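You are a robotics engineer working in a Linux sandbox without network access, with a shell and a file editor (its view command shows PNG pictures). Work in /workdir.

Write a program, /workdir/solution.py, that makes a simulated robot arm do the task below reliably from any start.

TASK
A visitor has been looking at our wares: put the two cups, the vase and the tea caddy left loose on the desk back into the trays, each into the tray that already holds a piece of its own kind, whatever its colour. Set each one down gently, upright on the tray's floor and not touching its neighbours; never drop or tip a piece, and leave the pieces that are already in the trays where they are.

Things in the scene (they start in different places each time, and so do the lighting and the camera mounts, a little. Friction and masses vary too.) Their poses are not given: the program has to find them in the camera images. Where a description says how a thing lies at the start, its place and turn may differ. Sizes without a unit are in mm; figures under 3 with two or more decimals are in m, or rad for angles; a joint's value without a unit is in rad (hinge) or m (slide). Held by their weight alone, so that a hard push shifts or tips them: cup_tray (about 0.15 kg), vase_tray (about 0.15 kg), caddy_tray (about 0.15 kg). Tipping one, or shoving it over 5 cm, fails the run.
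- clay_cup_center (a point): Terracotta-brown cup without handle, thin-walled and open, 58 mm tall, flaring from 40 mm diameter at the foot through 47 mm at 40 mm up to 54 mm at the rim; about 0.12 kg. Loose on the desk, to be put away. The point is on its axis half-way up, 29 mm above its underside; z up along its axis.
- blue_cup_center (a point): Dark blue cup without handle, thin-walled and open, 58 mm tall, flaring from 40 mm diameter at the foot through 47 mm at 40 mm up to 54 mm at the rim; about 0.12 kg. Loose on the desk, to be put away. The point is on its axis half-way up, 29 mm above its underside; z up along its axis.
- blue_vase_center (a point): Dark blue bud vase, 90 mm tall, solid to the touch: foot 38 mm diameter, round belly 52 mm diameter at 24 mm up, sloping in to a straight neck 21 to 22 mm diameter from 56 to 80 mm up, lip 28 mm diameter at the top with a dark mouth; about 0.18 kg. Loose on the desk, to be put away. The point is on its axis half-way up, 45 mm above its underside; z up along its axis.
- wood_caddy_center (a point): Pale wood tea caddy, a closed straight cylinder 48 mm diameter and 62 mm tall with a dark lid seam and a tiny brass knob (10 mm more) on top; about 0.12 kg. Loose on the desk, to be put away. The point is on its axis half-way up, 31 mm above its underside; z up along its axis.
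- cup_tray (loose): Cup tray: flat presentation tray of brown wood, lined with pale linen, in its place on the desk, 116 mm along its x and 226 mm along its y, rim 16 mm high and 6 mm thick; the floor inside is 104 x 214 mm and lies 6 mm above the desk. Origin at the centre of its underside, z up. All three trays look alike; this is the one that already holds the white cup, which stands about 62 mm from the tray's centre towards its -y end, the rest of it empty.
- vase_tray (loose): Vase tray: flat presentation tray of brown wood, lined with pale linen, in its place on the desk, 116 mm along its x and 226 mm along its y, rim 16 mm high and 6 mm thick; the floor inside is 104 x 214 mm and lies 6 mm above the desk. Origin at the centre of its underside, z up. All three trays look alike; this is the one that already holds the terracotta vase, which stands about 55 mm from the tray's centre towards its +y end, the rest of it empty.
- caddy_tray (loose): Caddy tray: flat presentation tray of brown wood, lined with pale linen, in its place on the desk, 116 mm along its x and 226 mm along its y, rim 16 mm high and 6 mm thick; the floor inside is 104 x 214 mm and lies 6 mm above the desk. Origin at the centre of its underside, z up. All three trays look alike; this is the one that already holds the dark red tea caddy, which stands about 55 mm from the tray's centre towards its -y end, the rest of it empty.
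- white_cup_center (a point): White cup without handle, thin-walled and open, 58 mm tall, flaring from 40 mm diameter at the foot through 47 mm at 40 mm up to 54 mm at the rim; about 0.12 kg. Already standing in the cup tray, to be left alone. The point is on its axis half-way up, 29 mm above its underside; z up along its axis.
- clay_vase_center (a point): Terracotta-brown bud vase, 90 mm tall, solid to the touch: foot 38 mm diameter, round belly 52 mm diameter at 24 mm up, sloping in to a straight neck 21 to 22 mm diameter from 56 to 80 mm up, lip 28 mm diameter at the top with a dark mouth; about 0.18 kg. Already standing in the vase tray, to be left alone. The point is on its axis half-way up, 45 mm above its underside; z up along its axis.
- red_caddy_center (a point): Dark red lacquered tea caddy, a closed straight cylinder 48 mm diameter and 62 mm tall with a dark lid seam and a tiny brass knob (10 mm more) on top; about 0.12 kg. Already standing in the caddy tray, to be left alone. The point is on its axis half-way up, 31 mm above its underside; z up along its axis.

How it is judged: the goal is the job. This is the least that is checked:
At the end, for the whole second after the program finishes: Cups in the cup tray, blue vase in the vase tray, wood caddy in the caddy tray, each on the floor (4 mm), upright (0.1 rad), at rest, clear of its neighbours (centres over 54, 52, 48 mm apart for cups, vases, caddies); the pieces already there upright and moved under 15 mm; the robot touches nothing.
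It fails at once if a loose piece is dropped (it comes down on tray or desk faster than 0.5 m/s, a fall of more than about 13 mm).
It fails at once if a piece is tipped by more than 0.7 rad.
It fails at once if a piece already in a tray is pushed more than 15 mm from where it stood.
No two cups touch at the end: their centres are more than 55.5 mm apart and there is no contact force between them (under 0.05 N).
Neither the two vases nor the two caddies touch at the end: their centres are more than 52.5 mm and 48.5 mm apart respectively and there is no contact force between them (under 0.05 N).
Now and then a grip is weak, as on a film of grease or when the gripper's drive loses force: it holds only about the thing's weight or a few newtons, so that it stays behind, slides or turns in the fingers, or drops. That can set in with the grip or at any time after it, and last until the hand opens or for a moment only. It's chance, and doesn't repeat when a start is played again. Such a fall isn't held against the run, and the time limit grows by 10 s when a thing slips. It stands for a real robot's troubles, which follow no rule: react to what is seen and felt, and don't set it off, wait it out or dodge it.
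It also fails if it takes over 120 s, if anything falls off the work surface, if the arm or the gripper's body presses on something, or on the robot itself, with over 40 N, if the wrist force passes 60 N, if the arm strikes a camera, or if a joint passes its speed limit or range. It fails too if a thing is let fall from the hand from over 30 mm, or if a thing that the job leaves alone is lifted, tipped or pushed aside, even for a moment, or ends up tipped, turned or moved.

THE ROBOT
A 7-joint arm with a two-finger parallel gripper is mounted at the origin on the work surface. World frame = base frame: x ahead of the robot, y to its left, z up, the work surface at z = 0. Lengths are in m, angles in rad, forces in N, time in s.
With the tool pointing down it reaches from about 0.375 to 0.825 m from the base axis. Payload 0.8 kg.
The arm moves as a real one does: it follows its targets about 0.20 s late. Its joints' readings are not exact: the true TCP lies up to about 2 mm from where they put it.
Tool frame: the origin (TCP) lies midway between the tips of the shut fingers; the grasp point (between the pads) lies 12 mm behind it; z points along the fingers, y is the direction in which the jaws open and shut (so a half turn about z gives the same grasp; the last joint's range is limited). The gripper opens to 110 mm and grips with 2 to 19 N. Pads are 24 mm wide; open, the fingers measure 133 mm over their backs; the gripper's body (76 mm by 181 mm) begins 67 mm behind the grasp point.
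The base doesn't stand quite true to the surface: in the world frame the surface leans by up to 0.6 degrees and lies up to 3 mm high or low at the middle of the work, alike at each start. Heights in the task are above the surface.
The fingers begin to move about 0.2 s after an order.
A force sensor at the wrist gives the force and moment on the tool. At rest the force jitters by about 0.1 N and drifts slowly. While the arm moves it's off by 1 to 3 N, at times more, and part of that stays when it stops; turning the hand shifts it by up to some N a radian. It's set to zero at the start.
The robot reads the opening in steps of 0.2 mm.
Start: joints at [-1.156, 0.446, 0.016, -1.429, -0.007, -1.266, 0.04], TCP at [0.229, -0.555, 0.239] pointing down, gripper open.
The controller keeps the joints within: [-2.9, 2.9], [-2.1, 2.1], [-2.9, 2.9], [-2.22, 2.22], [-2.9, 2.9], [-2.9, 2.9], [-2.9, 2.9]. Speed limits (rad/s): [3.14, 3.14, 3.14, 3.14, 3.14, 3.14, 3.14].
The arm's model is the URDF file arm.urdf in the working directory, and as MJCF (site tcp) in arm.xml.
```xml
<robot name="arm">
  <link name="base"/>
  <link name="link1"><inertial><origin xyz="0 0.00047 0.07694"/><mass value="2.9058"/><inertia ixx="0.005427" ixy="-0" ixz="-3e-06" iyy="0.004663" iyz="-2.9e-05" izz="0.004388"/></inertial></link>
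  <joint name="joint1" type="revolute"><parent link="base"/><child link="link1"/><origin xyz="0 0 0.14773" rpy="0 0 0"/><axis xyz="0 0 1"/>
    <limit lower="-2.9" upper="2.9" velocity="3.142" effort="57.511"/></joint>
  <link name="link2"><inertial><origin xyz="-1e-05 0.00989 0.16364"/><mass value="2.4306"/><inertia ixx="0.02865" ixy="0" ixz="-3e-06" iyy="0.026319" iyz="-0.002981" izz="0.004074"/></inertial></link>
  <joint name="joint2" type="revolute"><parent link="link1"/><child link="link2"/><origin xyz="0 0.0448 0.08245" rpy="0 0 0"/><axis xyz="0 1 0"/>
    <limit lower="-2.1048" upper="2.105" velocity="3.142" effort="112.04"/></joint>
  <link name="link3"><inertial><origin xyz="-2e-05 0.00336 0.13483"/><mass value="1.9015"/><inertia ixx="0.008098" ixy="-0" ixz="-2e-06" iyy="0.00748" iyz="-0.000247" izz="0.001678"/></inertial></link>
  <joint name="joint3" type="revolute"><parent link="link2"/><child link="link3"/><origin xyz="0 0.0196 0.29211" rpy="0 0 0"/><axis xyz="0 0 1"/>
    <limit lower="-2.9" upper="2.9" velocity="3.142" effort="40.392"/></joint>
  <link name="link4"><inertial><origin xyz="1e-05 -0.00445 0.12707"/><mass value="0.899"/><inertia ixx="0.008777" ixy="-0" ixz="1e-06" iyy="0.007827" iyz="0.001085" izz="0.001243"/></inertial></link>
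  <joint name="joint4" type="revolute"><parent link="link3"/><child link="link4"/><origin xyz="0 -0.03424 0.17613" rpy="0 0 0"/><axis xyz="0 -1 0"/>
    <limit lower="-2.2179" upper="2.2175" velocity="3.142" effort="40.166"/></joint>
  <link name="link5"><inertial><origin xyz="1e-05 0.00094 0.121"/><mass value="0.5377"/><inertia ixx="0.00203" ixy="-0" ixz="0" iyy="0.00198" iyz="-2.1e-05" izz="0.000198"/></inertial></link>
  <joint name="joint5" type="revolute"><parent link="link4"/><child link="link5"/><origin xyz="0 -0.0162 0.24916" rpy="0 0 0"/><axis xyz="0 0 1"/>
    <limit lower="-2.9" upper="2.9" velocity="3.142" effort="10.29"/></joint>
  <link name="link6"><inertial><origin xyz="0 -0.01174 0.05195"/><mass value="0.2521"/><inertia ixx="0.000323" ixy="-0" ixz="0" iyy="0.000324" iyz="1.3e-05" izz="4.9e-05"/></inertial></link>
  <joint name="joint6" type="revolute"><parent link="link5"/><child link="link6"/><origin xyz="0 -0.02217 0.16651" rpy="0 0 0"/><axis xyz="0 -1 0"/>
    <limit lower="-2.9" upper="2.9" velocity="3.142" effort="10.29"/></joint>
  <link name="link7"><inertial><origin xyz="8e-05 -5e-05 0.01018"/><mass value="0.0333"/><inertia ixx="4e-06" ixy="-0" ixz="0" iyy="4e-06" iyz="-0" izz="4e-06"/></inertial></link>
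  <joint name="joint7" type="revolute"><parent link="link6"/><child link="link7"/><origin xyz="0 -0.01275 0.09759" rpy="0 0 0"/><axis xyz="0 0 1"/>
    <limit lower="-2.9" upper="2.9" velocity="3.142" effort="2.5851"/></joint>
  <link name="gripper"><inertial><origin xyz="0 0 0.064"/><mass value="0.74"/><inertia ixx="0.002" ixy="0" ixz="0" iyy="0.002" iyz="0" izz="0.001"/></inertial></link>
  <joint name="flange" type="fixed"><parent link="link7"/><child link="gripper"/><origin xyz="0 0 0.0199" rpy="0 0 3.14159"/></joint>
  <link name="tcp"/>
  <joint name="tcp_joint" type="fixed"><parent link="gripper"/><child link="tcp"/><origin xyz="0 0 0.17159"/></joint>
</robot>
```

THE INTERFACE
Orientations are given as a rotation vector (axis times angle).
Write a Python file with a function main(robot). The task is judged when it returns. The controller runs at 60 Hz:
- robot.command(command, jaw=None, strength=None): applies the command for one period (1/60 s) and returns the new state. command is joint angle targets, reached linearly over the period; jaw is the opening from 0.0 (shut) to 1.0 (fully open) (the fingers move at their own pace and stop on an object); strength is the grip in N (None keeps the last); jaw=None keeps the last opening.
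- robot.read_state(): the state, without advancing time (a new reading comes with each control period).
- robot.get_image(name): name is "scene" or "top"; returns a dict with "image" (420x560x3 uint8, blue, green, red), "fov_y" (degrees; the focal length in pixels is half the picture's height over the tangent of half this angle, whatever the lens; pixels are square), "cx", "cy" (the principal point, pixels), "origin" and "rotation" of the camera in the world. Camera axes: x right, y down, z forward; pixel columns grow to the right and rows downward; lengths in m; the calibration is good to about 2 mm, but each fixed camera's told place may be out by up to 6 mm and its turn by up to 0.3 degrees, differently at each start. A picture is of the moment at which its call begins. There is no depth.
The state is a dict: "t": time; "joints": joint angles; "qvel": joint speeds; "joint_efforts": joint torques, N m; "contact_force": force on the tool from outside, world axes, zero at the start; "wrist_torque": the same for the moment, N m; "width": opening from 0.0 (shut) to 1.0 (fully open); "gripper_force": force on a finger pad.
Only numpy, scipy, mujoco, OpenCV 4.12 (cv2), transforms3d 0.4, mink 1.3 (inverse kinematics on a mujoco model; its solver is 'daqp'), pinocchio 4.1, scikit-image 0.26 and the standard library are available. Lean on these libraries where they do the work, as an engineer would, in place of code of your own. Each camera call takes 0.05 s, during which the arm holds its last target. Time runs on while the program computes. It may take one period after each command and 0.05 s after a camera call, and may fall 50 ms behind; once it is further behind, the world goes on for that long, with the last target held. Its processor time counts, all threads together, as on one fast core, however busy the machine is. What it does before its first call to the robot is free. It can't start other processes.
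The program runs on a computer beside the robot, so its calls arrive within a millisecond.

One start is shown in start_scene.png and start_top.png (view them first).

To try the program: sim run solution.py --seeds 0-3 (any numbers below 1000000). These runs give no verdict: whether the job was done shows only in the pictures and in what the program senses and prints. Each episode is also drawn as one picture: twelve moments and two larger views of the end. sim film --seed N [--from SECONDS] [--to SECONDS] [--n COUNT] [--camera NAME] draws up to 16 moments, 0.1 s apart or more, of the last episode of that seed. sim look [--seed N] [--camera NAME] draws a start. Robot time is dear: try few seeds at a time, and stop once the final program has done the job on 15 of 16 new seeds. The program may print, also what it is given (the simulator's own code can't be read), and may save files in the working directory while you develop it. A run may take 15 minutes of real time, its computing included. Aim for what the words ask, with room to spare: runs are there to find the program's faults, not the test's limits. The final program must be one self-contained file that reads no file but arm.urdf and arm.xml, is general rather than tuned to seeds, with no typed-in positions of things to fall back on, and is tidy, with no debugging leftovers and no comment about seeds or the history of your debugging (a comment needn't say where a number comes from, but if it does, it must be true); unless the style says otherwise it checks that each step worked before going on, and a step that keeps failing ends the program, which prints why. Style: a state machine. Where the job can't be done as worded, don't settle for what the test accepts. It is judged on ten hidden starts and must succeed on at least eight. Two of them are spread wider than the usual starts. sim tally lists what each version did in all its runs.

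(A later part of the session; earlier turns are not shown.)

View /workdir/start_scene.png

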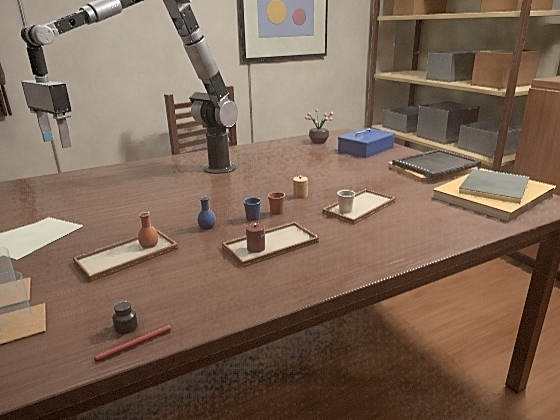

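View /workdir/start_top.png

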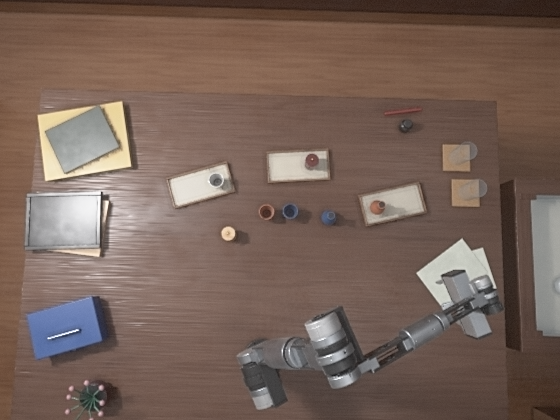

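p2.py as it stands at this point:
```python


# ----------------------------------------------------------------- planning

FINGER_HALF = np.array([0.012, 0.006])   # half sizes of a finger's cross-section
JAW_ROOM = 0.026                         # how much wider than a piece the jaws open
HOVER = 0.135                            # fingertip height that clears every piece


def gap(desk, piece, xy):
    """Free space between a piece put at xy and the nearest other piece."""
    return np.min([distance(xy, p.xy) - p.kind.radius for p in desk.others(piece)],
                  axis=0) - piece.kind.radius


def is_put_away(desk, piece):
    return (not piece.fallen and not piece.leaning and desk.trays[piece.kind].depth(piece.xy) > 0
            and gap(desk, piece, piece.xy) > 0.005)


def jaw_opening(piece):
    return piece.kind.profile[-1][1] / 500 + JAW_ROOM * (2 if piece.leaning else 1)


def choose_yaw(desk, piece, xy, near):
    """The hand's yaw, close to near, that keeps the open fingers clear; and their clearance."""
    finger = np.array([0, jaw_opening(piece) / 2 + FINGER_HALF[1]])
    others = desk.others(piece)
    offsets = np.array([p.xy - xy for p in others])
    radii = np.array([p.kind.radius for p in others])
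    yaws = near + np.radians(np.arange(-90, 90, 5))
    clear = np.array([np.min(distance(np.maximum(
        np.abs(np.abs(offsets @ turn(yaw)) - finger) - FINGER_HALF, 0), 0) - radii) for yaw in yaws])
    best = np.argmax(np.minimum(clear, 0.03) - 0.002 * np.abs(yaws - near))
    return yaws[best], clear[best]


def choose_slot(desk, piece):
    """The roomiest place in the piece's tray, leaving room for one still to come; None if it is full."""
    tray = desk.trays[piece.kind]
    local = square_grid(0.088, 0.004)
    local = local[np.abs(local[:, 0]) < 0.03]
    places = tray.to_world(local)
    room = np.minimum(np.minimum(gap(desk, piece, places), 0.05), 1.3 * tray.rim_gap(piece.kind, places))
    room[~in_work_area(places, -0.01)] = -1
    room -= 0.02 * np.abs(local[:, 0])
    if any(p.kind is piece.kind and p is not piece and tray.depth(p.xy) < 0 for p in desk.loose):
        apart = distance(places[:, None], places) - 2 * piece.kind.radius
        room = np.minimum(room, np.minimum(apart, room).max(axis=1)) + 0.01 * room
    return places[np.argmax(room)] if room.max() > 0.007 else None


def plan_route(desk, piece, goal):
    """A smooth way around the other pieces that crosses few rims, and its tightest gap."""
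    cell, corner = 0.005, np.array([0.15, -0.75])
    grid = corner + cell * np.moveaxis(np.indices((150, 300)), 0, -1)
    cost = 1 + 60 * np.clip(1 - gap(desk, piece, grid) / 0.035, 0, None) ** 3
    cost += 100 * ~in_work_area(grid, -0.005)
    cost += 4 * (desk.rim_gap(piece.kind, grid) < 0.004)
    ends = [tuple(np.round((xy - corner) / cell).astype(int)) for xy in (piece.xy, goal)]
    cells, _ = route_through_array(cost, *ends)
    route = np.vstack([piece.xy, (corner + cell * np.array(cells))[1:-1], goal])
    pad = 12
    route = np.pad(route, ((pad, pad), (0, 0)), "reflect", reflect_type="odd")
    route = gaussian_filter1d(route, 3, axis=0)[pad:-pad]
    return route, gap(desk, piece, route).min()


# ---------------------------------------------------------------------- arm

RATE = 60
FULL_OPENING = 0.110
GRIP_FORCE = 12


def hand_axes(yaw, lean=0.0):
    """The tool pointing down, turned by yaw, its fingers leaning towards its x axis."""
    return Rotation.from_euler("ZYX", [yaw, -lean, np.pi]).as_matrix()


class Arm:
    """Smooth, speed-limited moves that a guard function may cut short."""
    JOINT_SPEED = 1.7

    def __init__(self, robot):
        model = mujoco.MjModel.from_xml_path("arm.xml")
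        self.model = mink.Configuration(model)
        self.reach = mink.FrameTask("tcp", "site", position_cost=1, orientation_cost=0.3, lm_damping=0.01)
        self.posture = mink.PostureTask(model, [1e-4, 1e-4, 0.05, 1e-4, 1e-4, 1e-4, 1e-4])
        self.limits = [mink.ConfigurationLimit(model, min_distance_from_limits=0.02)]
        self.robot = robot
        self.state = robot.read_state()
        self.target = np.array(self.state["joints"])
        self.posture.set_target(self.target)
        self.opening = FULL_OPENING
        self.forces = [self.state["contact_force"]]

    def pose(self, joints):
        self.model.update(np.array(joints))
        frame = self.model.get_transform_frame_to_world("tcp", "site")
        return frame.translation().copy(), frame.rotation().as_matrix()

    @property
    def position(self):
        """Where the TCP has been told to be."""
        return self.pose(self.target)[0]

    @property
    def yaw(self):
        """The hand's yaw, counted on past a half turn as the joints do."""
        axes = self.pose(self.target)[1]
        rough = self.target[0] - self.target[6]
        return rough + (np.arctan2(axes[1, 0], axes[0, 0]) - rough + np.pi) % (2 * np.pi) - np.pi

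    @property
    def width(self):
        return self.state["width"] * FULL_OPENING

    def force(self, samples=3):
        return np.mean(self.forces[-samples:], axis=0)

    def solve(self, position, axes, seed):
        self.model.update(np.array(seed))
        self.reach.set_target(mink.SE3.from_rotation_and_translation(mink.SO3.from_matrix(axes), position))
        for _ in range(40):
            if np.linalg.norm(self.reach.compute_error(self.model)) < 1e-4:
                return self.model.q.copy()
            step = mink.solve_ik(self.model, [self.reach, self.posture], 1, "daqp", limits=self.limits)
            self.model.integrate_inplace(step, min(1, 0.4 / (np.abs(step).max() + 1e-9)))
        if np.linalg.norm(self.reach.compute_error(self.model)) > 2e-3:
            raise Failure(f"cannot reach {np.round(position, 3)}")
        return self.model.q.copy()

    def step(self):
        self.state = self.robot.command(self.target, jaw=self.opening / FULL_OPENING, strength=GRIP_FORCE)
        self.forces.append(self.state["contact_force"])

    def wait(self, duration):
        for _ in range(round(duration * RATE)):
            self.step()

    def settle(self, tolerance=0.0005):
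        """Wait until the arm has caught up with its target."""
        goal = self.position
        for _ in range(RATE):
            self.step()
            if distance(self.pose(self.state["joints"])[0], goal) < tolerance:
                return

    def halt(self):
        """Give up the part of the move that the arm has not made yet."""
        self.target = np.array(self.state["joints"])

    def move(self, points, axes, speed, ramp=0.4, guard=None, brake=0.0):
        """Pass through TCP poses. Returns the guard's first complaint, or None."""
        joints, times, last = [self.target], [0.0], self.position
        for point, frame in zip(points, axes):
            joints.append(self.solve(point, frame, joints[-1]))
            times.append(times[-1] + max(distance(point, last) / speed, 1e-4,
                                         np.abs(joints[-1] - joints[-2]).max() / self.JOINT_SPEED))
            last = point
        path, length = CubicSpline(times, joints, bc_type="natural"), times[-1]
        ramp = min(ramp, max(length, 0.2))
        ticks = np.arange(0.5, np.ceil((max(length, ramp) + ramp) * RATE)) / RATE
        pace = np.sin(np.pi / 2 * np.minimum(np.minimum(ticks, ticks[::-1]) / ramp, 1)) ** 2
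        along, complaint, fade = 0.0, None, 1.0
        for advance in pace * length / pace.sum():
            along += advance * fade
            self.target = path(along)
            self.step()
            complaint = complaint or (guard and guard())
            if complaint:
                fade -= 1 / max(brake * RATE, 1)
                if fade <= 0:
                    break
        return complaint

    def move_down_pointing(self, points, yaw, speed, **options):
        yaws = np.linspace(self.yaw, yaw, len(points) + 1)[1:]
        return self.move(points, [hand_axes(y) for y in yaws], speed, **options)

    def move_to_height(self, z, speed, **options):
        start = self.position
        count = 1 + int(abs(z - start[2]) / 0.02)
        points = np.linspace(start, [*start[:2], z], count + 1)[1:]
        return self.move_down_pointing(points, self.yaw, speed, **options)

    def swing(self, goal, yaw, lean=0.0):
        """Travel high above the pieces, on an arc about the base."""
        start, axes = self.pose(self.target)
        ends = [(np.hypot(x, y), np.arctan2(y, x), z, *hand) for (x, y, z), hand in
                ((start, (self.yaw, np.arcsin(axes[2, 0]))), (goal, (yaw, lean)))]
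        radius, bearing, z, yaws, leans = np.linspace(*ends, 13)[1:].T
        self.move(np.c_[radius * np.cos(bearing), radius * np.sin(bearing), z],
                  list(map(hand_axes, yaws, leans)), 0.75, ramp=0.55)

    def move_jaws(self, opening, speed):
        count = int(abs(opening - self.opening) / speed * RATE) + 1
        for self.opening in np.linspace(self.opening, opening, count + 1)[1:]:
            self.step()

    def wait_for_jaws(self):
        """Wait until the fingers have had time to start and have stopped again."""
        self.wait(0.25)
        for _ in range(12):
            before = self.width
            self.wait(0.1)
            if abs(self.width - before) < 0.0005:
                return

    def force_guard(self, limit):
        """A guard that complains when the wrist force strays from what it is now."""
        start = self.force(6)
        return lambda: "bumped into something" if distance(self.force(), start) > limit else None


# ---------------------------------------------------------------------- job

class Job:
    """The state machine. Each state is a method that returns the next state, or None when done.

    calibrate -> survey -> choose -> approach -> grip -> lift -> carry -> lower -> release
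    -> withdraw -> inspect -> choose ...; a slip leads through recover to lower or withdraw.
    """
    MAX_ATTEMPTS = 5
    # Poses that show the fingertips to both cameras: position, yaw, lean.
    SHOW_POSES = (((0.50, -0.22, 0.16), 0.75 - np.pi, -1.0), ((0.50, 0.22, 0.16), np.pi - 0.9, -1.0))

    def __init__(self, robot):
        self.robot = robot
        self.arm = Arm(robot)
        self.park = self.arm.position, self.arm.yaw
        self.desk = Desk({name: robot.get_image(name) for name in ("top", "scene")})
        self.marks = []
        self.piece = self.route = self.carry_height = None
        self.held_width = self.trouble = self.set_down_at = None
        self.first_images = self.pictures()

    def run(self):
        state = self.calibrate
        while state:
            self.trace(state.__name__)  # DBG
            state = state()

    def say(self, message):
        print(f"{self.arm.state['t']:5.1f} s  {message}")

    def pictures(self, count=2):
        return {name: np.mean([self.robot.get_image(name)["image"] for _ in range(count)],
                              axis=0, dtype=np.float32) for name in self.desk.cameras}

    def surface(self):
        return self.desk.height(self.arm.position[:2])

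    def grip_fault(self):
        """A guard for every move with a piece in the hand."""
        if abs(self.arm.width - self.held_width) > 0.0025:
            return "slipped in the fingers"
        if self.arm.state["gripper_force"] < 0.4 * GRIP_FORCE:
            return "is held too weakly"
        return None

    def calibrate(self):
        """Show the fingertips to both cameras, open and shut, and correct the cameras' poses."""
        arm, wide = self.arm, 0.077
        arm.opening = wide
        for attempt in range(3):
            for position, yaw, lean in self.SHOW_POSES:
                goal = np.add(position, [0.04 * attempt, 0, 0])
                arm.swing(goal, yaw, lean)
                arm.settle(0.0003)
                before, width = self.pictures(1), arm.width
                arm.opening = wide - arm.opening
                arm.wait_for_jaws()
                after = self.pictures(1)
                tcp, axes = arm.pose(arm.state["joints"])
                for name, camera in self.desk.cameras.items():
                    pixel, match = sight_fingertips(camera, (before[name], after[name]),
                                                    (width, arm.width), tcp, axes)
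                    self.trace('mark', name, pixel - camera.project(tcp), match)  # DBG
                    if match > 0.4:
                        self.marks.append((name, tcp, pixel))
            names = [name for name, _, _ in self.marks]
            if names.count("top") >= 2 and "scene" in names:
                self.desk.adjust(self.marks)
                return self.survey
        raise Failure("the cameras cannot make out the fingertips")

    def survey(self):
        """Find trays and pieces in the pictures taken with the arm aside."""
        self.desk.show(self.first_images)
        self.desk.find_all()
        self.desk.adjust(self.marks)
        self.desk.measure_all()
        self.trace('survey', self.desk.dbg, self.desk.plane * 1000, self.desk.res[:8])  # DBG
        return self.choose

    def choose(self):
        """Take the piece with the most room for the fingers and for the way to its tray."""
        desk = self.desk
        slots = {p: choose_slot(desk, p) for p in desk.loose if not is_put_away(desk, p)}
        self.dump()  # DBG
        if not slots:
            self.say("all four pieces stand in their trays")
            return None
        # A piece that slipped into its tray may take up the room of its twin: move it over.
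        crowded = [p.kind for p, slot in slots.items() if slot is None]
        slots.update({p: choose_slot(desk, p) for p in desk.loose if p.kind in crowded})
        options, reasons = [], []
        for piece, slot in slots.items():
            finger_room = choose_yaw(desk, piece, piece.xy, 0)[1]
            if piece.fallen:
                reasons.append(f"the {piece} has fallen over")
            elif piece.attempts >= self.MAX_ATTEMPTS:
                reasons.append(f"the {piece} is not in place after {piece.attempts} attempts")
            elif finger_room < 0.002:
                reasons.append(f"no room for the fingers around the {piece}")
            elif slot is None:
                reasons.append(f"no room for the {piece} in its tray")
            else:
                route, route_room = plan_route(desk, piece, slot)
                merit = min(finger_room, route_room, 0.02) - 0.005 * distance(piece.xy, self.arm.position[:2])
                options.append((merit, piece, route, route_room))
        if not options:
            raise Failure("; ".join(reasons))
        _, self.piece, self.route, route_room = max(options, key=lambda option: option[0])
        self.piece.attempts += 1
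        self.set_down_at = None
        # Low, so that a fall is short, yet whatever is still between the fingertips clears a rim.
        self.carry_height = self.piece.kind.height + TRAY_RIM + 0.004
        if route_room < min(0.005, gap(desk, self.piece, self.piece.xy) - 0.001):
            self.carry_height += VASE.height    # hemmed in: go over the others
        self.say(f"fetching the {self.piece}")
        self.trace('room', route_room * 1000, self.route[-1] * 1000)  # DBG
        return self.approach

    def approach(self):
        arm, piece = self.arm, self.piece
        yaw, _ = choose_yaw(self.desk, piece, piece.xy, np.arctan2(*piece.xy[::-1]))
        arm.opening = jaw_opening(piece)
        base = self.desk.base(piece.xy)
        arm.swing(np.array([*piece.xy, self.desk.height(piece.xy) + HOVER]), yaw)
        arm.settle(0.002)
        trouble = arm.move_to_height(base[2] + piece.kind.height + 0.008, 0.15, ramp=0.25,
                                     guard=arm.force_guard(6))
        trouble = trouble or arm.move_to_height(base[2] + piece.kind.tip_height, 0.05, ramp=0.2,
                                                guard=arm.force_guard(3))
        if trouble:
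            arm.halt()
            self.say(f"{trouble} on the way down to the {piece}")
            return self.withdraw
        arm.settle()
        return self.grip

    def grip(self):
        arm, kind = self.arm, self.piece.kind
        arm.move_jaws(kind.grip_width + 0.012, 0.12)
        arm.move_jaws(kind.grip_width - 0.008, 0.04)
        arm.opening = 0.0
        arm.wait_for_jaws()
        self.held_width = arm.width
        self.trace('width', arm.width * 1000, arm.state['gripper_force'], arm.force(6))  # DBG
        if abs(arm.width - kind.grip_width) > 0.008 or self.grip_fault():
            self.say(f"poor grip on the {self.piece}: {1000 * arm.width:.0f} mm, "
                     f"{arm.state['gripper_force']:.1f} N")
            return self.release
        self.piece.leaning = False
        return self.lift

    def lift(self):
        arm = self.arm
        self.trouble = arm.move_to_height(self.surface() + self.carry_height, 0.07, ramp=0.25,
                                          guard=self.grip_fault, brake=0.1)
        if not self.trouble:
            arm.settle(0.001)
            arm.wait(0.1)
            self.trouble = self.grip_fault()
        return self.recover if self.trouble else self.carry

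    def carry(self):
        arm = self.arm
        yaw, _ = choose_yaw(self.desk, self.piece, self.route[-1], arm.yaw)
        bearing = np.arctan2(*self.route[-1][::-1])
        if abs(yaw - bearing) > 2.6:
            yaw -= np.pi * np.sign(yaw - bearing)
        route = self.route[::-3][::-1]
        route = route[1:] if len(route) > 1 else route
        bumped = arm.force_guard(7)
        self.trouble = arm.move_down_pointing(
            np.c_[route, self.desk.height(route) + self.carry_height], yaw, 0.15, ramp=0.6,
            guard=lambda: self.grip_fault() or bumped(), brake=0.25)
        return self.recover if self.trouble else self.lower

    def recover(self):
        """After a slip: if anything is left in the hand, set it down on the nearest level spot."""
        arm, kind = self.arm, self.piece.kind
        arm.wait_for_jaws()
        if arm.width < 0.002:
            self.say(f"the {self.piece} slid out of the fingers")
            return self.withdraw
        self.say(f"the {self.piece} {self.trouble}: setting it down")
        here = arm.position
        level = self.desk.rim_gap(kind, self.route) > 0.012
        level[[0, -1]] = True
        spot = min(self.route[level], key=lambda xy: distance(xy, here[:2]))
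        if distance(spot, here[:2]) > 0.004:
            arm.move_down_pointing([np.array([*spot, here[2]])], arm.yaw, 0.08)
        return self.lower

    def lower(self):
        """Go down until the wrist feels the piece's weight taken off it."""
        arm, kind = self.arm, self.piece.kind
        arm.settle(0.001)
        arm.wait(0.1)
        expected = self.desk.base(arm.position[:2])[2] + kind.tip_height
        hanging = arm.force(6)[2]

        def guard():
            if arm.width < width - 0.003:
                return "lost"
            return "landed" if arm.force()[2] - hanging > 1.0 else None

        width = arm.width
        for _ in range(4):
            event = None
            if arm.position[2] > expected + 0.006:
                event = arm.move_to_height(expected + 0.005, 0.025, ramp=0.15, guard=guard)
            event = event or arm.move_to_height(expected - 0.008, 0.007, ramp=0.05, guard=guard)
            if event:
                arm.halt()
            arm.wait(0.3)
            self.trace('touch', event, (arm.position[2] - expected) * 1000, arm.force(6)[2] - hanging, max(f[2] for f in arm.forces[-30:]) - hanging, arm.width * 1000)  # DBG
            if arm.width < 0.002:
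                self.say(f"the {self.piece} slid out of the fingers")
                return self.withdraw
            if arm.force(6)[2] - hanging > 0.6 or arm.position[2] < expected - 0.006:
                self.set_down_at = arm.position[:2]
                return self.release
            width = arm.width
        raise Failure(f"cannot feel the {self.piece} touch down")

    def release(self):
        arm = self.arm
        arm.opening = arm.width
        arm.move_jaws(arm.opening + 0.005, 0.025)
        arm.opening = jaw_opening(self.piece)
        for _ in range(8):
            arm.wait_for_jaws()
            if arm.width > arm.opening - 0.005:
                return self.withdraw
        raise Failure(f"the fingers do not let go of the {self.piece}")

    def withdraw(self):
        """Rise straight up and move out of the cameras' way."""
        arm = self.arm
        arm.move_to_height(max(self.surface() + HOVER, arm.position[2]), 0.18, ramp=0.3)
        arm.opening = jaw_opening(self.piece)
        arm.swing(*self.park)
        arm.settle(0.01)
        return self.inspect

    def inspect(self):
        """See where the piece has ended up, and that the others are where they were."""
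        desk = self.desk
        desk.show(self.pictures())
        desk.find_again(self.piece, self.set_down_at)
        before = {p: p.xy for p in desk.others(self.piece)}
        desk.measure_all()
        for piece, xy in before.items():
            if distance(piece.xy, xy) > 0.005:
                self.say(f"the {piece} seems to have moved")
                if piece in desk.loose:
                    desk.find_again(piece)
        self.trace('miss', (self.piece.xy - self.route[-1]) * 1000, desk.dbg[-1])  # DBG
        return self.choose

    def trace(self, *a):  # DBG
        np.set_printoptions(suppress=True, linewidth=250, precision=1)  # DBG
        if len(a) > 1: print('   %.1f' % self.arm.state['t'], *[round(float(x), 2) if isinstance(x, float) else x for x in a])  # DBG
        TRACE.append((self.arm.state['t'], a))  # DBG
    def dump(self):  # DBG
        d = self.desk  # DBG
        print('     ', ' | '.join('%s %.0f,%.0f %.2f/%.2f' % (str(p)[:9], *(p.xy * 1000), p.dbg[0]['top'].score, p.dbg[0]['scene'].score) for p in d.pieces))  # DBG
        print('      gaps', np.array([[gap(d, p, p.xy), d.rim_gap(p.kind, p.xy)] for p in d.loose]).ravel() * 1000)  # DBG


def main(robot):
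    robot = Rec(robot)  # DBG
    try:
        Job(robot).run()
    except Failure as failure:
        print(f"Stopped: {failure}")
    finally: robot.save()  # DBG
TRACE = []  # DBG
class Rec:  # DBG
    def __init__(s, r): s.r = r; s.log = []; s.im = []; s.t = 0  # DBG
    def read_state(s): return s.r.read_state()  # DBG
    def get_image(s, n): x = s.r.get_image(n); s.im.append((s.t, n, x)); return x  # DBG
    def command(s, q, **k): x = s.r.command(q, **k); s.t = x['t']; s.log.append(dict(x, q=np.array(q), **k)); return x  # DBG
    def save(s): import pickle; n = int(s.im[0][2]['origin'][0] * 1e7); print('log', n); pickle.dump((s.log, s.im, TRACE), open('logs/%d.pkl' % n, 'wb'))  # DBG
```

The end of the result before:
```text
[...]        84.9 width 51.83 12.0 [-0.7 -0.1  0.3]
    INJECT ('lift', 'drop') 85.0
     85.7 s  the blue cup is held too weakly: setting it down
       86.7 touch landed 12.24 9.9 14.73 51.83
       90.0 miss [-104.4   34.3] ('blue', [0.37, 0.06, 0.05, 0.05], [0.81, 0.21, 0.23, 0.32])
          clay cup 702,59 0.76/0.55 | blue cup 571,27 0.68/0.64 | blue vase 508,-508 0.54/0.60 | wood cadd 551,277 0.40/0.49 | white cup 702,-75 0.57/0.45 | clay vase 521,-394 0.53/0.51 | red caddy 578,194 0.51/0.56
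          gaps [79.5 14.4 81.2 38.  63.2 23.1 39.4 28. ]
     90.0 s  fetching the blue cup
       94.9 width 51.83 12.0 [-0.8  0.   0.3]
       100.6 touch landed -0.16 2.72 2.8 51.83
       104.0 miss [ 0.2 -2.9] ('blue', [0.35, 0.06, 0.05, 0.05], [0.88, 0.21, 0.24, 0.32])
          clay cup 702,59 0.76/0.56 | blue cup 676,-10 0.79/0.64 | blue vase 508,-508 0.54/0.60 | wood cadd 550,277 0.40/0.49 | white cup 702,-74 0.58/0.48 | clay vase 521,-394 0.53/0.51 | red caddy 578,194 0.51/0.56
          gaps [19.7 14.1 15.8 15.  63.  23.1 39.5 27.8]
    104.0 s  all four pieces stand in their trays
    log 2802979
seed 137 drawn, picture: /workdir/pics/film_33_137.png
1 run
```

```bash
cd /workdir; python - <<'E'
s=open('p2.py').read()
i=s.index("    def lower(self)"); j=s.index("    def release(self)")
s=s[:i]+'''    def lower(self):
        """Go down until the wrist feels the piece's weight taken off it."""
        arm = self.arm
        arm.settle(0.001)
        arm.wait(0.1)
        expected = self.desk.base(arm.position[:2])[2] + self.piece.kind.tip_height
        hanging = arm.force(6)[2]

        def supported(share=1.0):
            # Early contact has to be firm, so that sensor drift cannot pass for it.
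            early = arm.pose(arm.state["joints"])[0][2] > expected + 0.005
            return arm.force()[2] - hanging > share * (4.0 if early else 1.0)

        def guard():
            return supported() or arm.width < self.held_width - 0.003

        for _ in range(5):
            self.held_width, stopped = arm.width, False
            if arm.position[2] > expected + 0.006:
                stopped = arm.move_to_height(expected + 0.005, 0.025, ramp=0.15, guard=guard)
            if stopped or arm.move_to_height(expected - 0.008, 0.007, ramp=0.05, guard=guard):
                arm.halt()
            arm.wait_for_jaws()
            self.trace('touch', (arm.position[2] - expected) * 1000, arm.force(6)[2] - hanging, arm.width * 1000)  # DBG
            if arm.width < 0.002:
                self.say(f"the {self.piece} slid out of the fingers")
                return self.withdraw
            # A weak grip passes on little force; that far down the piece stands in any case.
            if supported(0.7) or arm.position[2] < expected - 0.006:
                self.set_down_at = arm.position[:2]
                return self.release
        raise Failure(f"cannot feel the {self.piece} touch down")

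'''+s[j:]
s=s.replace('''        for attempt in range(3):
            for position, yaw, lean in self.SHOW_POSES:
                goal = np.add(position, [0.04 * attempt, 0, 0])
                arm.swing(goal, yaw, lean)''','''        for shift in (0.0, -0.03, 0.02):    # another try puts another background behind them
            for position, yaw, lean in self.SHOW_POSES:
                arm.swing(np.add(position, [shift, 0, 0]), yaw, lean)''')
s=s.replace('''        self.trace('miss\'''','''        if is_put_away(desk, self.piece):
            self.say(f"the {self.piece} stands in its tray, "
                     f"{1000 * gap(desk, self.piece, self.piece.xy):.0f} mm from the next piece and "
                     f"{1000 * desk.rim_gap(self.piece.kind, self.piece.xy):.0f} mm from the rim")
        self.trace('miss\'''')
open('p2.py','w').write(s)
E
cat p1.py p2.py > dev.py; grep -v '# DBG' dev.py > solution.py; OMP_NUM_THREADS=1 python fake2.py | cut -c1-150
python - <<'E'
import solution as S, numpy as np
class F:
    q=np.array([-1.156, 0.446, 0.016, -1.429, -0.007, -1.266, 0.04]); mx=0
    def read_state(s): return dict(joints=s.q.copy(),contact_force=np.zeros(3),width=1)
    def command(s,q,**k): s.mx=max(s.mx,abs(q-s.q).max()*60); s.q=q.copy(); return s.read_state()
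f=F(); a=S.Arm(f); park=a.position,a.yaw
for sh in (0,-.03,.02):
    for p,y,l in S.Job.SHOW_POSES: a.swing(np.add(p,[sh,0,0]),y,l)
for r in (.35,.375,.8,.825):
  for b in (-1,0,1):
    for dy in (-1.57,1.5):
      try: a.swing(np.array([r*np.cos(b),r*np.sin(b),.135]),b+dy); a.move_to_height(.04,.1); a.move_to_height(.135,.1); a.swing(*park)
      except S.Failure as e: print(r,b,dy,e)
print(f.mx)
E
cat solution.py
```

```text
0.35 -1 -1.57 cannot reach [ 0.189 -0.295  0.135]
0.35 -1 1.5 cannot reach [ 0.189 -0.295  0.135]
0.35 0 -1.57 cannot reach [0.35  0.    0.135]
0.35 0 1.5 cannot reach [0.35  0.    0.135]
0.35 1 -1.57 cannot reach [0.189 0.295 0.135]
0.35 1 1.5 cannot reach [0.189 0.295 0.135]
0.375 -1 -1.57 cannot reach [ 0.203 -0.316  0.078]
0.375 -1 1.5 cannot reach [ 0.203 -0.316  0.078]
0.375 0 -1.57 cannot reach [0.375 0.    0.078]
0.375 0 1.5 cannot reach [ 0.375 -0.     0.078]
0.375 1 -1.57 cannot reach [0.203 0.316 0.078]
0.375 1 1.5 cannot reach [0.203 0.316 0.078]
1.7737015186228433
"""Put the loose cups, vase and tea caddy back into the trays of their kind.

The program is a state machine (see Job). It first calibrates both cameras on
its own fingertips, then finds trays and pieces by fitting their known outlines
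to the pictures. Each piece is gripped from above, carried low around the other
pieces, and lowered until the wrist feels the tray. After every piece, and after
every slip, the arm moves aside and the cameras decide what is left to do.

Lengths are in m, angles in rad, forces in N and times in s, unless marked.
"""
import itertools
from dataclasses import dataclass

import cv2
import mink
import mujoco
import numpy as np
from scipy.interpolate import CubicSpline
from scipy.ndimage import gaussian_filter1d
from scipy.optimize import least_squares
from scipy.spatial.transform import Rotation
from skimage.graph import route_through_array

cv2.setNumThreads(1)


class Failure(Exception):
    """The job cannot go on; the message says why."""


# ------------------------------------------------------------------- things

@dataclass(frozen=True)
class Kind:
    name: str
    profile: tuple      # (height, radius) pairs in mm, from the foot up
    tip_height: float   # fingertips above the underside when gripping
    grip_width: float   # opening expected with the piece in the fingers

    @property
    def height(self):
        return self.profile[-1][0] / 1000

    @property
    def radius(self):
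        return max(r for _, r in self.profile) / 1000


CUP = Kind("cup", ((0, 20), (40, 23.5), (58, 27)), 0.039, 0.054)
CADDY = Kind("caddy", ((0, 24), (62, 24)), 0.042, 0.048)
VASE = Kind("vase", ((0, 19), (10, 23.5), (24, 26), (36, 24), (46, 18), (56, 11),
                     (80, 10.5), (90, 14)), 0.056, 0.022)

TRAY_OUTER = np.array([0.058, 0.113])   # half sizes
TRAY_INNER = np.array([0.052, 0.107])
TRAY_FLOOR = 0.006
TRAY_RIM = 0.016
RESIDENT_OFFSET = 0.058                 # from a tray's centre to the piece already in it
REACH = (0.375, 0.825)


@dataclass(eq=False)
class Piece:
    colour: str
    kind: Kind
    xy: np.ndarray = None
    leaning: bool = False    # its foot may rest on a tray's rim
    fallen: bool = False
    attempts: int = 0

    def __str__(self):
        return f"{self.colour} {self.kind.name}"


@dataclass(eq=False)
class Tray:
    xy: np.ndarray
    yaw: float

    def to_world(self, local):
        return self.xy + np.asarray(local) @ turn(self.yaw).T

    def to_local(self, xy):
        return (np.asarray(xy) - self.xy) @ turn(self.yaw)

    def rim_gap(self, kind, xy):
        """Free space between the rim and the foot of a piece at xy, inside or outside."""
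        foot = np.interp(1000 * TRAY_RIM, *zip(*kind.profile)) / 1000
        return np.maximum(self.depth(xy), -self.depth(xy, TRAY_OUTER)) - foot

    def depth(self, xy, half=TRAY_INNER):
        """How far points lie inside the floor's (or another) edge; negative outside."""
        over = np.abs(self.to_local(xy)) - half
        return -np.linalg.norm(np.maximum(over, 0), axis=-1) - np.minimum(over.max(axis=-1), 0)


def turn(angle):
    c, s = np.cos(angle), np.sin(angle)
    return np.array([[c, -s], [s, c]])


def distance(a, b):
    return np.linalg.norm(np.asarray(a) - b, axis=-1)


def in_work_area(xy, margin):
    radius = distance(xy, 0)
    return ((radius > REACH[0] - margin) & (radius < REACH[1] + margin)
            & (xy[..., 0] > 0.45 * np.abs(xy[..., 1])))


# ------------------------------------------------------------------- vision

class Camera:
    """A pinhole camera: the pose it reports, plus a correction (shift, turn)."""

    def __init__(self, shot):
        self.focal = shot["image"].shape[0] / 2 / np.tan(np.radians(shot["fov_y"]) / 2)
        self.centre = np.array([shot["cx"], shot["cy"]])
        self.told_origin = np.array(shot["origin"])
        self.told_axes = Rotation.from_rotvec(shot["rotation"]).as_matrix()
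        self.correct(np.zeros(6))

    def correct(self, correction):
        self.origin = self.told_origin + correction[:3]
        self.axes = cv2.Rodrigues(correction[3:])[0] @ self.told_axes

    def project(self, points):
        local = (np.asarray(points) - self.origin) @ self.axes
        return self.centre + self.focal * local[..., :2] / local[..., 2:]

    def unproject(self, pixels, z):
        """The (x, y) at which pixels' rays reach the height z."""
        flat = (np.asarray(pixels) - self.centre) / self.focal
        rays = flat @ self.axes[:, :2].T + self.axes[:, 2]
        return self.origin[:2] + rays[..., :2] * (z - self.origin[2]) / rays[..., 2:]


class View:
    """A picture split into log brightness and two log colour ratios, which shadows hardly change."""

    def __init__(self, camera, image):
        self.camera = camera
        blue, green, red = cv2.split(np.log(image.astype(np.float32) + 8))
        self.light, self.red, self.yellow = green, red - green, green - blue
        smooth = cv2.GaussianBlur(image.astype(np.float32), (0, 0), 0.6)
        channels = cv2.transform(smooth, np.array([[0, 1, 0], [0, -3, 3], [-3, 3, 0]]))
        scale = 1 / (8 * cv2.GaussianBlur(smooth[..., 1] + 8, (0, 0), 3))[..., None]
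        self.grad_x = cv2.Sobel(channels, -1, 1, 0) * scale
        self.grad_y = cv2.Sobel(channels, -1, 0, 1) * scale

    def slope(self, points, normals):
        """Outward slope of the three channels at points (shifts x n x 2)."""
        return (sample(self.grad_x, points) * normals[:, :1]
                + sample(self.grad_y, points) * normals[:, 1:])


def sample(image, pixels):
    return cv2.remap(image, pixels.astype(np.float32), None, cv2.INTER_LINEAR,
                     borderMode=cv2.BORDER_REPLICATE)


def saturate(value, half):
    return value / (np.abs(value) + half)


def square_grid(half, step):
    ticks = np.arange(-half, half + step / 2, step)
    return np.stack(np.meshgrid(ticks, ticks), axis=-1).reshape(-1, 2)


def best_shift(score, reach):
    """The pixel shift within reach that maximises score(shifts), and that score."""
    shifts = square_grid(reach, 0.5)
    shifts = shifts[np.argmax(score(shifts))] + square_grid(0.4, 0.1)
    scores = score(shifts)
    return shifts[np.argmax(scores)], scores.max()


def peaks(response, count, spacing):
    """The (column, row) of the highest points of a map, kept some way apart."""
    response, found = response.copy(), []
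    for _ in range(count):
        found.append(cv2.minMaxLoc(response)[3])
        cv2.circle(response, found[-1], spacing, -1e9, -1)
    return found


def paint(polygons, corner, size, zoom):
    """Mask of the union of the convex hulls of pixel sets, magnified by zoom."""
    mask = np.zeros((int(size[1] * zoom), int(size[0] * zoom)), np.uint8)
    for polygon in polygons:
        fixed = np.round(((polygon - corner + 0.5) * zoom - 0.5) * 16).astype(np.int32)
        cv2.fillConvexPoly(mask, cv2.convexHull(fixed), 1, shift=4)
    return mask


def with_normals(loop):
    along = np.roll(loop, -1, axis=0) - np.roll(loop, 1, axis=0)
    return loop, along[:, ::-1] * [1, -1] / distance(along, 0)[:, None]


class Outline:
    """The silhouette and top edge of an upright piece as one camera sees it."""
    ZOOM = 6

    def __init__(self, camera, kind, base):
        angles = np.linspace(0, 2 * np.pi, 32, endpoint=False)
        circle = np.stack([np.cos(angles), np.sin(angles), 0 * angles], axis=1)
        rings = np.array([camera.project(base + (r * circle + [0, 0, z]) / 1000)
                          for z, r in kind.profile])
        corner = rings.min(axis=(0, 1)) - 2
        mask = paint([np.vstack(pair) for pair in zip(rings, rings[1:])], corner,
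                     rings.max(axis=(0, 1)) + 2 - corner, self.ZOOM)
        border = cv2.findContours(mask, cv2.RETR_EXTERNAL, cv2.CHAIN_APPROX_NONE)[0][0][:, 0]
        border = gaussian_filter1d(border.astype(float), 3, axis=0, mode="wrap")[::self.ZOOM]
        self.border = ((border + 0.5) / self.ZOOM - 0.5 + corner).astype(np.float32)
        self.points, self.normals = map(
            np.vstack, zip(with_normals(self.border), with_normals(rings[-1, ::2])))
        self.top = with_normals(rings[-1, ::-1])
        self.middle = camera.project(base + [0, 0, kind.height / 2])
        self.range = distance(base, camera.origin)

    def covers(self, points):
        return np.array([cv2.pointPolygonTest(self.border, (float(u), float(v)), True) > -1.5
                         for u, v in points])


@dataclass
class Sighting:
    pixel: np.ndarray   # where the piece's middle appears
    score: float        # strength of the edges along the outline, 0 to 1
    visible: float      # share of the outline that no other piece hides


def sight(view, kind, base, reach, others=(), cue="edges"):
    """Slide a piece's outline onto the picture; others are outlines that may hide it.

    From above, a cup is better found by its bright "rim" or, where that blends into the
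    linen, by its dark "mouth". A caddy that leans still shows its "lid".
    """
    outline = Outline(view.camera, kind, base)
    shown = np.ones(len(outline.points), bool)
    for other in others:
        if other.range < outline.range and distance(other.middle, outline.middle) < 45:
            shown &= ~other.covers(outline.points)
    if shown.mean() < 0.2:
        return Sighting(outline.middle, 0.0, shown.mean())

    def edges(shifts):
        slope = view.slope(outline.points[shown] + shifts[:, None], outline.normals[shown])
        return saturate(np.linalg.norm(slope, axis=-1), 0.2).mean(axis=1)

    def top_slope(shifts, outward):
        points, normals = outline.top
        return view.slope(points + outward * normals + shifts[:, None], normals)

    def mouth(shifts):
        return saturate(top_slope(shifts, -1.3)[..., 0], 0.1).mean(axis=1)

    def lid(shifts):
        return saturate(top_slope(shifts, 0.0) @ np.array([0, 0, -1]), 0.1).mean(axis=1)

    def rim(shifts):
        ridge = (saturate(top_slope(shifts, -1.3)[..., 0], 0.07)
                 - saturate(top_slope(shifts, 1.0)[..., 0], 0.07))
        tint = saturate(np.linalg.norm(top_slope(shifts, 0.0)[..., 1:], axis=-1), 0.2)
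        return (0.45 * ridge + 0.4 * tint).mean(axis=1)

    shift, best = best_shift({"edges": edges, "mouth": mouth, "lid": lid, "rim": rim}[cue], reach)
    return Sighting(outline.middle + shift, best, shown.mean())


def sight_fingertips(camera, images, openings, position, axes):
    """Where the TCP appears, from two pictures that differ only in the jaws' opening.

    Returns the pixel and how well the change matches the fingers' shape (-1 to 1).
    """
    half, reach, zoom = 30, 6, 4
    section = ((0, 0, 6.5), (-26, 0, 7.5), (-45, 5, 11.5), (-60, 5, 11))  # z, inner y, outer y; mm
    expected = camera.project(position)
    corner, size = np.round(expected) - half, (2 * half + 1,) * 2

    def fingers(opening, section, grow=0):
        parts = []
        for side in (-1, 1):
            rings = [[(x, side * (opening * 500 + y), z) for x in (-12 - grow, 12 + grow)
                      for y in (inner - grow, outer + grow)] for z, inner, outer in section]
            rings = camera.project(position + np.array(rings) @ axes.T / 1000)
            parts += [np.vstack(pair) for pair in zip(rings, rings[1:])]
        return paint(parts, corner, size, zoom)

    def level(change, floor):
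        return change / np.maximum(cv2.dilate(change, np.ones((4 * zoom + 1,) * 2)), floor)

    model = np.maximum(*(fingers(o, section) for o in openings)).astype(np.float32)
    model = level(cv2.GaussianBlur(model, (0, 0), 0.6 * zoom), 0.4)
    window = np.maximum(*(fingers(o, ((16, 0, 7), (-24, 0, 7)), 9) for o in openings))
    change = np.linalg.norm(images[0].astype(np.float32) - images[1], axis=2)
    change = cv2.getRectSubPix(change, size, tuple(corner + half))
    change = level(cv2.resize(change, None, fx=zoom, fy=zoom, interpolation=cv2.INTER_CUBIC), 35)
    inner = (slice(reach * zoom, -reach * zoom),) * 2
    match = cv2.matchTemplate(change, model[inner], cv2.TM_CCOEFF_NORMED, mask=window[inner])
    _, best, _, place = cv2.minMaxLoc(np.nan_to_num(match, posinf=0, neginf=0))
    return expected + np.array(place) / zoom - reach, best


def fit_tray(view, tray, z, reach):
    """Fit the linen's edge; returns the tray and the strength of its weakest side."""
    ticks = np.linspace(-0.85, 0.85, 16)[:, None]
    sides = np.array([[1, 0], [0, 1], [-1, 0], [0, -1]])
    edge = np.vstack([(side + ticks * side[::-1]) * TRAY_INNER for side in sides])
    outward = np.repeat(sides, len(ticks), axis=0)

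    def pixels(tray, local):
        return view.camera.project(np.c_[tray.to_world(local), np.full(len(local), z)])

    def strength(tray, shifts):
        points = pixels(tray, edge)
        normals = pixels(tray, edge + 0.001 * outward) - points
        slope = view.slope(points + shifts[:, None], normals / distance(normals, 0)[:, None])
        return np.clip(slope @ np.array([-0.5, 1, 0]), 0, 0.5)

    for swing, reach in ((0.04, reach), (0.01, 0.5)):
        fits = []
        for yaw in tray.yaw + swing * np.arange(-2, 3):
            turned = Tray(tray.xy, yaw)
            shift, score = best_shift(lambda s: strength(turned, s).mean(axis=1), reach)
            xy = view.camera.unproject(view.camera.project([*tray.xy, z]) + shift, z)
            fits.append((score, Tray(xy, yaw)))
        tray = max(fits, key=lambda fit: fit[0])[1]
    return tray, np.median(strength(tray, np.zeros((1, 2))).reshape(4, -1), axis=1).min()


def colour_map(view, colour):
    """How much more of a colour each piece-sized spot holds than its surroundings."""
    if colour == "blue":
        plain = np.clip(0.08 - view.yellow - view.red, 0, 0.4)
    elif colour == "wood":
        plain = np.clip(view.yellow - 0.4 * view.red - 0.03, 0, 0.15) * np.clip(
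            2.5 * (view.light - np.median(view.light[::4, ::4])), 0, 1) * 3
    else:
        plain = np.clip(view.red + view.yellow - 0.25, 0, 0.5)
    plain = cv2.GaussianBlur(plain, (0, 0), 2.5)
    ring = np.zeros((25, 25), np.uint8)
    cv2.circle(ring, (12, 12), 12, 1)
< truncated lines 360-704 >
...elf.position
        for point, frame in zip(points, axes):
            joints.append(self.solve(point, frame, joints[-1]))
            times.append(times[-1] + max(distance(point, last) / speed, 1e-4,
                                         np.abs(joints[-1] - joints[-2]).max() / self.JOINT_SPEED))
            last = point
        path, length = CubicSpline(times, joints, bc_type="natural"), times[-1]
        ramp = min(ramp, max(length, 0.2))
        ticks = np.arange(0.5, np.ceil((max(length, ramp) + ramp) * RATE)) / RATE
        pace = np.sin(np.pi / 2 * np.minimum(np.minimum(ticks, ticks[::-1]) / ramp, 1)) ** 2
        along, complaint, fade = 0.0, None, 1.0
        for advance in pace * length / pace.sum():
            along += advance * fade
            self.target = path(along)
            self.step()
            complaint = complaint or (guard and guard())
            if complaint:
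                fade -= 1 / max(brake * RATE, 1)
                if fade <= 0:
                    break
        return complaint

    def move_down_pointing(self, points, yaw, speed, **options):
        yaws = np.linspace(self.yaw, yaw, len(points) + 1)[1:]
        return self.move(points, [hand_axes(y) for y in yaws], speed, **options)

    def move_to_height(self, z, speed, **options):
        start = self.position
        count = 1 + int(abs(z - start[2]) / 0.02)
        points = np.linspace(start, [*start[:2], z], count + 1)[1:]
        return self.move_down_pointing(points, self.yaw, speed, **options)

    def swing(self, goal, yaw, lean=0.0):
        """Travel high above the pieces, on an arc about the base."""
        start, axes = self.pose(self.target)
        ends = [(np.hypot(x, y), np.arctan2(y, x), z, *hand) for (x, y, z), hand in
                ((start, (self.yaw, np.arcsin(axes[2, 0]))), (goal, (yaw, lean)))]
        radius, bearing, z, yaws, leans = np.linspace(*ends, 13)[1:].T
        self.move(np.c_[radius * np.cos(bearing), radius * np.sin(bearing), z],
                  list(map(hand_axes, yaws, leans)), 0.75, ramp=0.55)

    def move_jaws(self, opening, speed):
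        count = int(abs(opening - self.opening) / speed * RATE) + 1
        for self.opening in np.linspace(self.opening, opening, count + 1)[1:]:
            self.step()

    def wait_for_jaws(self):
        """Wait until the fingers have had time to start and have stopped again."""
        self.wait(0.25)
        for _ in range(12):
            before = self.width
            self.wait(0.1)
            if abs(self.width - before) < 0.0005:
                return

    def force_guard(self, limit):
        """A guard that complains when the wrist force strays from what it is now."""
        start = self.force(6)
        return lambda: "bumped into something" if distance(self.force(), start) > limit else None


# ---------------------------------------------------------------------- job

class Job:
    """The state machine. Each state is a method that returns the next state, or None when done.

    calibrate -> survey -> choose -> approach -> grip -> lift -> carry -> lower -> release
    -> withdraw -> inspect -> choose ...; a slip leads through recover to lower or withdraw.
    """
    MAX_ATTEMPTS = 5
    # Poses that show the fingertips to both cameras: position, yaw, lean.
    SHOW_POSES = (((0.50, -0.22, 0.16), 0.75 - np.pi, -1.0), ((0.50, 0.22, 0.16), np.pi - 0.9, -1.0))

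    def __init__(self, robot):
        self.robot = robot
        self.arm = Arm(robot)
        self.park = self.arm.position, self.arm.yaw
        self.desk = Desk({name: robot.get_image(name) for name in ("top", "scene")})
        self.marks = []
        self.piece = self.route = self.carry_height = None
        self.held_width = self.trouble = self.set_down_at = None
        self.first_images = self.pictures()

    def run(self):
        state = self.calibrate
        while state:
            state = state()

    def say(self, message):
        print(f"{self.arm.state['t']:5.1f} s  {message}")

    def pictures(self, count=2):
        return {name: np.mean([self.robot.get_image(name)["image"] for _ in range(count)],
                              axis=0, dtype=np.float32) for name in self.desk.cameras}

    def surface(self):
        return self.desk.height(self.arm.position[:2])

    def grip_fault(self):
        """A guard for every move with a piece in the hand."""
        if abs(self.arm.width - self.held_width) > 0.0025:
            return "slipped in the fingers"
        if self.arm.state["gripper_force"] < 0.4 * GRIP_FORCE:
            return "is held too weakly"
        return None

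    def calibrate(self):
        """Show the fingertips to both cameras, open and shut, and correct the cameras' poses."""
        arm, wide = self.arm, 0.077
        arm.opening = wide
        for shift in (0.0, -0.03, 0.02):    # another try puts another background behind them
            for position, yaw, lean in self.SHOW_POSES:
                arm.swing(np.add(position, [shift, 0, 0]), yaw, lean)
                arm.settle(0.0003)
                before, width = self.pictures(1), arm.width
                arm.opening = wide - arm.opening
                arm.wait_for_jaws()
                after = self.pictures(1)
                tcp, axes = arm.pose(arm.state["joints"])
                for name, camera in self.desk.cameras.items():
                    pixel, match = sight_fingertips(camera, (before[name], after[name]),
                                                    (width, arm.width), tcp, axes)
                    if match > 0.4:
                        self.marks.append((name, tcp, pixel))
            names = [name for name, _, _ in self.marks]
            if names.count("top") >= 2 and "scene" in names:
                self.desk.adjust(self.marks)
                return self.survey
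        raise Failure("the cameras cannot make out the fingertips")

    def survey(self):
        """Find trays and pieces in the pictures taken with the arm aside."""
        self.desk.show(self.first_images)
        self.desk.find_all()
        self.desk.adjust(self.marks)
        self.desk.measure_all()
        return self.choose

    def choose(self):
        """Take the piece with the most room for the fingers and for the way to its tray."""
        desk = self.desk
        slots = {p: choose_slot(desk, p) for p in desk.loose if not is_put_away(desk, p)}
        if not slots:
            self.say("all four pieces stand in their trays")
            return None
        # A piece that slipped into its tray may take up the room of its twin: move it over.
        crowded = [p.kind for p, slot in slots.items() if slot is None]
        slots.update({p: choose_slot(desk, p) for p in desk.loose if p.kind in crowded})
        options, reasons = [], []
        for piece, slot in slots.items():
            finger_room = choose_yaw(desk, piece, piece.xy, 0)[1]
            if piece.fallen:
                reasons.append(f"the {piece} has fallen over")
            elif piece.attempts >= self.MAX_ATTEMPTS:
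                reasons.append(f"the {piece} is not in place after {piece.attempts} attempts")
            elif finger_room < 0.002:
                reasons.append(f"no room for the fingers around the {piece}")
            elif slot is None:
                reasons.append(f"no room for the {piece} in its tray")
            else:
                route, route_room = plan_route(desk, piece, slot)
                merit = min(finger_room, route_room, 0.02) - 0.005 * distance(piece.xy, self.arm.position[:2])
                options.append((merit, piece, route, route_room))
        if not options:
            raise Failure("; ".join(reasons))
        _, self.piece, self.route, route_room = max(options, key=lambda option: option[0])
        self.piece.attempts += 1
        self.set_down_at = None
        # Low, so that a fall is short, yet whatever is still between the fingertips clears a rim.
        self.carry_height = self.piece.kind.height + TRAY_RIM + 0.004
        if route_room < min(0.005, gap(desk, self.piece, self.piece.xy) - 0.001):
            self.carry_height += VASE.height    # hemmed in: go over the others
        self.say(f"fetching the {self.piece}")
        return self.approach

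    def approach(self):
        arm, piece = self.arm, self.piece
        yaw, _ = choose_yaw(self.desk, piece, piece.xy, np.arctan2(*piece.xy[::-1]))
        arm.opening = jaw_opening(piece)
        base = self.desk.base(piece.xy)
        arm.swing(np.array([*piece.xy, self.desk.height(piece.xy) + HOVER]), yaw)
        arm.settle(0.002)
        trouble = arm.move_to_height(base[2] + piece.kind.height + 0.008, 0.15, ramp=0.25,
                                     guard=arm.force_guard(6))
        trouble = trouble or arm.move_to_height(base[2] + piece.kind.tip_height, 0.05, ramp=0.2,
                                                guard=arm.force_guard(3))
        if trouble:
            arm.halt()
            self.say(f"{trouble} on the way down to the {piece}")
            return self.withdraw
        arm.settle()
        return self.grip

    def grip(self):
        arm, kind = self.arm, self.piece.kind
        arm.move_jaws(kind.grip_width + 0.012, 0.12)
        arm.move_jaws(kind.grip_width - 0.008, 0.04)
        arm.opening = 0.0
        arm.wait_for_jaws()
        self.held_width = arm.width
        if abs(arm.width - kind.grip_width) > 0.008 or self.grip_fault():
            self.say(f"poor grip on the {self.piece}: {1000 * arm.width:.0f} mm, "
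                     f"{arm.state['gripper_force']:.1f} N")
            return self.release
        self.piece.leaning = False
        return self.lift

    def lift(self):
        arm = self.arm
        self.trouble = arm.move_to_height(self.surface() + self.carry_height, 0.07, ramp=0.25,
                                          guard=self.grip_fault, brake=0.1)
        if not self.trouble:
            arm.settle(0.001)
            arm.wait(0.1)
            self.trouble = self.grip_fault()
        return self.recover if self.trouble else self.carry

    def carry(self):
        arm = self.arm
        yaw, _ = choose_yaw(self.desk, self.piece, self.route[-1], arm.yaw)
        bearing = np.arctan2(*self.route[-1][::-1])
        if abs(yaw - bearing) > 2.6:
            yaw -= np.pi * np.sign(yaw - bearing)
        route = self.route[::-3][::-1]
        route = route[1:] if len(route) > 1 else route
        bumped = arm.force_guard(7)
        self.trouble = arm.move_down_pointing(
            np.c_[route, self.desk.height(route) + self.carry_height], yaw, 0.15, ramp=0.6,
            guard=lambda: self.grip_fault() or bumped(), brake=0.25)
        return self.recover if self.trouble else self.lower

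    def recover(self):
        """After a slip: if anything is left in the hand, set it down on the nearest level spot."""
        arm, kind = self.arm, self.piece.kind
        arm.wait_for_jaws()
        if arm.width < 0.002:
            self.say(f"the {self.piece} slid out of the fingers")
            return self.withdraw
        self.say(f"the {self.piece} {self.trouble}: setting it down")
        here = arm.position
        level = self.desk.rim_gap(kind, self.route) > 0.012
        level[[0, -1]] = True
        spot = min(self.route[level], key=lambda xy: distance(xy, here[:2]))
        if distance(spot, here[:2]) > 0.004:
            arm.move_down_pointing([np.array([*spot, here[2]])], arm.yaw, 0.08)
        return self.lower

    def lower(self):
        """Go down until the wrist feels the piece's weight taken off it."""
        arm = self.arm
        arm.settle(0.001)
        arm.wait(0.1)
        expected = self.desk.base(arm.position[:2])[2] + self.piece.kind.tip_height
        hanging = arm.force(6)[2]

        def supported(share=1.0):
            # Early contact has to be firm, so that sensor drift cannot pass for it.
            early = arm.pose(arm.state["joints"])[0][2] > expected + 0.005
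            return arm.force()[2] - hanging > share * (4.0 if early else 1.0)

        def guard():
            return supported() or arm.width < self.held_width - 0.003

        for _ in range(5):
            self.held_width, stopped = arm.width, False
            if arm.position[2] > expected + 0.006:
                stopped = arm.move_to_height(expected + 0.005, 0.025, ramp=0.15, guard=guard)
            if stopped or arm.move_to_height(expected - 0.008, 0.007, ramp=0.05, guard=guard):
                arm.halt()
            arm.wait_for_jaws()
            if arm.width < 0.002:
                self.say(f"the {self.piece} slid out of the fingers")
                return self.withdraw
            # A weak grip passes on little force; that far down the piece stands in any case.
            if supported(0.7) or arm.position[2] < expected - 0.006:
                self.set_down_at = arm.position[:2]
                return self.release
        raise Failure(f"cannot feel the {self.piece} touch down")

    def release(self):
        arm = self.arm
        arm.opening = arm.width
        arm.move_jaws(arm.opening + 0.005, 0.025)
        arm.opening = jaw_opening(self.piece)
        for _ in range(8):
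            arm.wait_for_jaws()
            if arm.width > arm.opening - 0.005:
                return self.withdraw
        raise Failure(f"the fingers do not let go of the {self.piece}")

    def withdraw(self):
        """Rise straight up and move out of the cameras' way."""
        arm = self.arm
        arm.move_to_height(max(self.surface() + HOVER, arm.position[2]), 0.18, ramp=0.3)
        arm.opening = jaw_opening(self.piece)
        arm.swing(*self.park)
        arm.settle(0.01)
        return self.inspect

    def inspect(self):
        """See where the piece has ended up, and that the others are where they were."""
        desk = self.desk
        desk.show(self.pictures())
        desk.find_again(self.piece, self.set_down_at)
        before = {p: p.xy for p in desk.others(self.piece)}
        desk.measure_all()
        for piece, xy in before.items():
            if distance(piece.xy, xy) > 0.005:
                self.say(f"the {piece} seems to have moved")
                if piece in desk.loose:
                    desk.find_again(piece)
        if is_put_away(desk, self.piece):
            self.say(f"the {self.piece} stands in its tray, "
                     f"{1000 * gap(desk, self.piece, self.piece.xy):.0f} mm from the next piece and "
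                     f"{1000 * desk.rim_gap(self.piece.kind, self.piece.xy):.0f} mm from the rim")
        return self.choose



def main(robot):
    try:
        Job(robot).run()
    except Failure as failure:
        print(f"Stopped: {failure}")
Traceback (most recent call last):
  File "/workdir/fake2.py", line 20, in <module>
    print(round(r.t,1),r.mx.round(2),r.qm.round(2),round(r.zmin,3),[int(a[1]) for t,a in TRACE if a[0]=='room'],[int(gap(j.desk,p,p.xy)*1000) for p in j.desk.loose],[int(rim_gap(j.desk.trays[p.kind],p.kind,p.xy)*1000) for p in j.desk.loose],j.desk.dbg[2][1])
                                                                                                                                                                          ^^^^^^^
NameError: name 'rim_gap' is not defined
```

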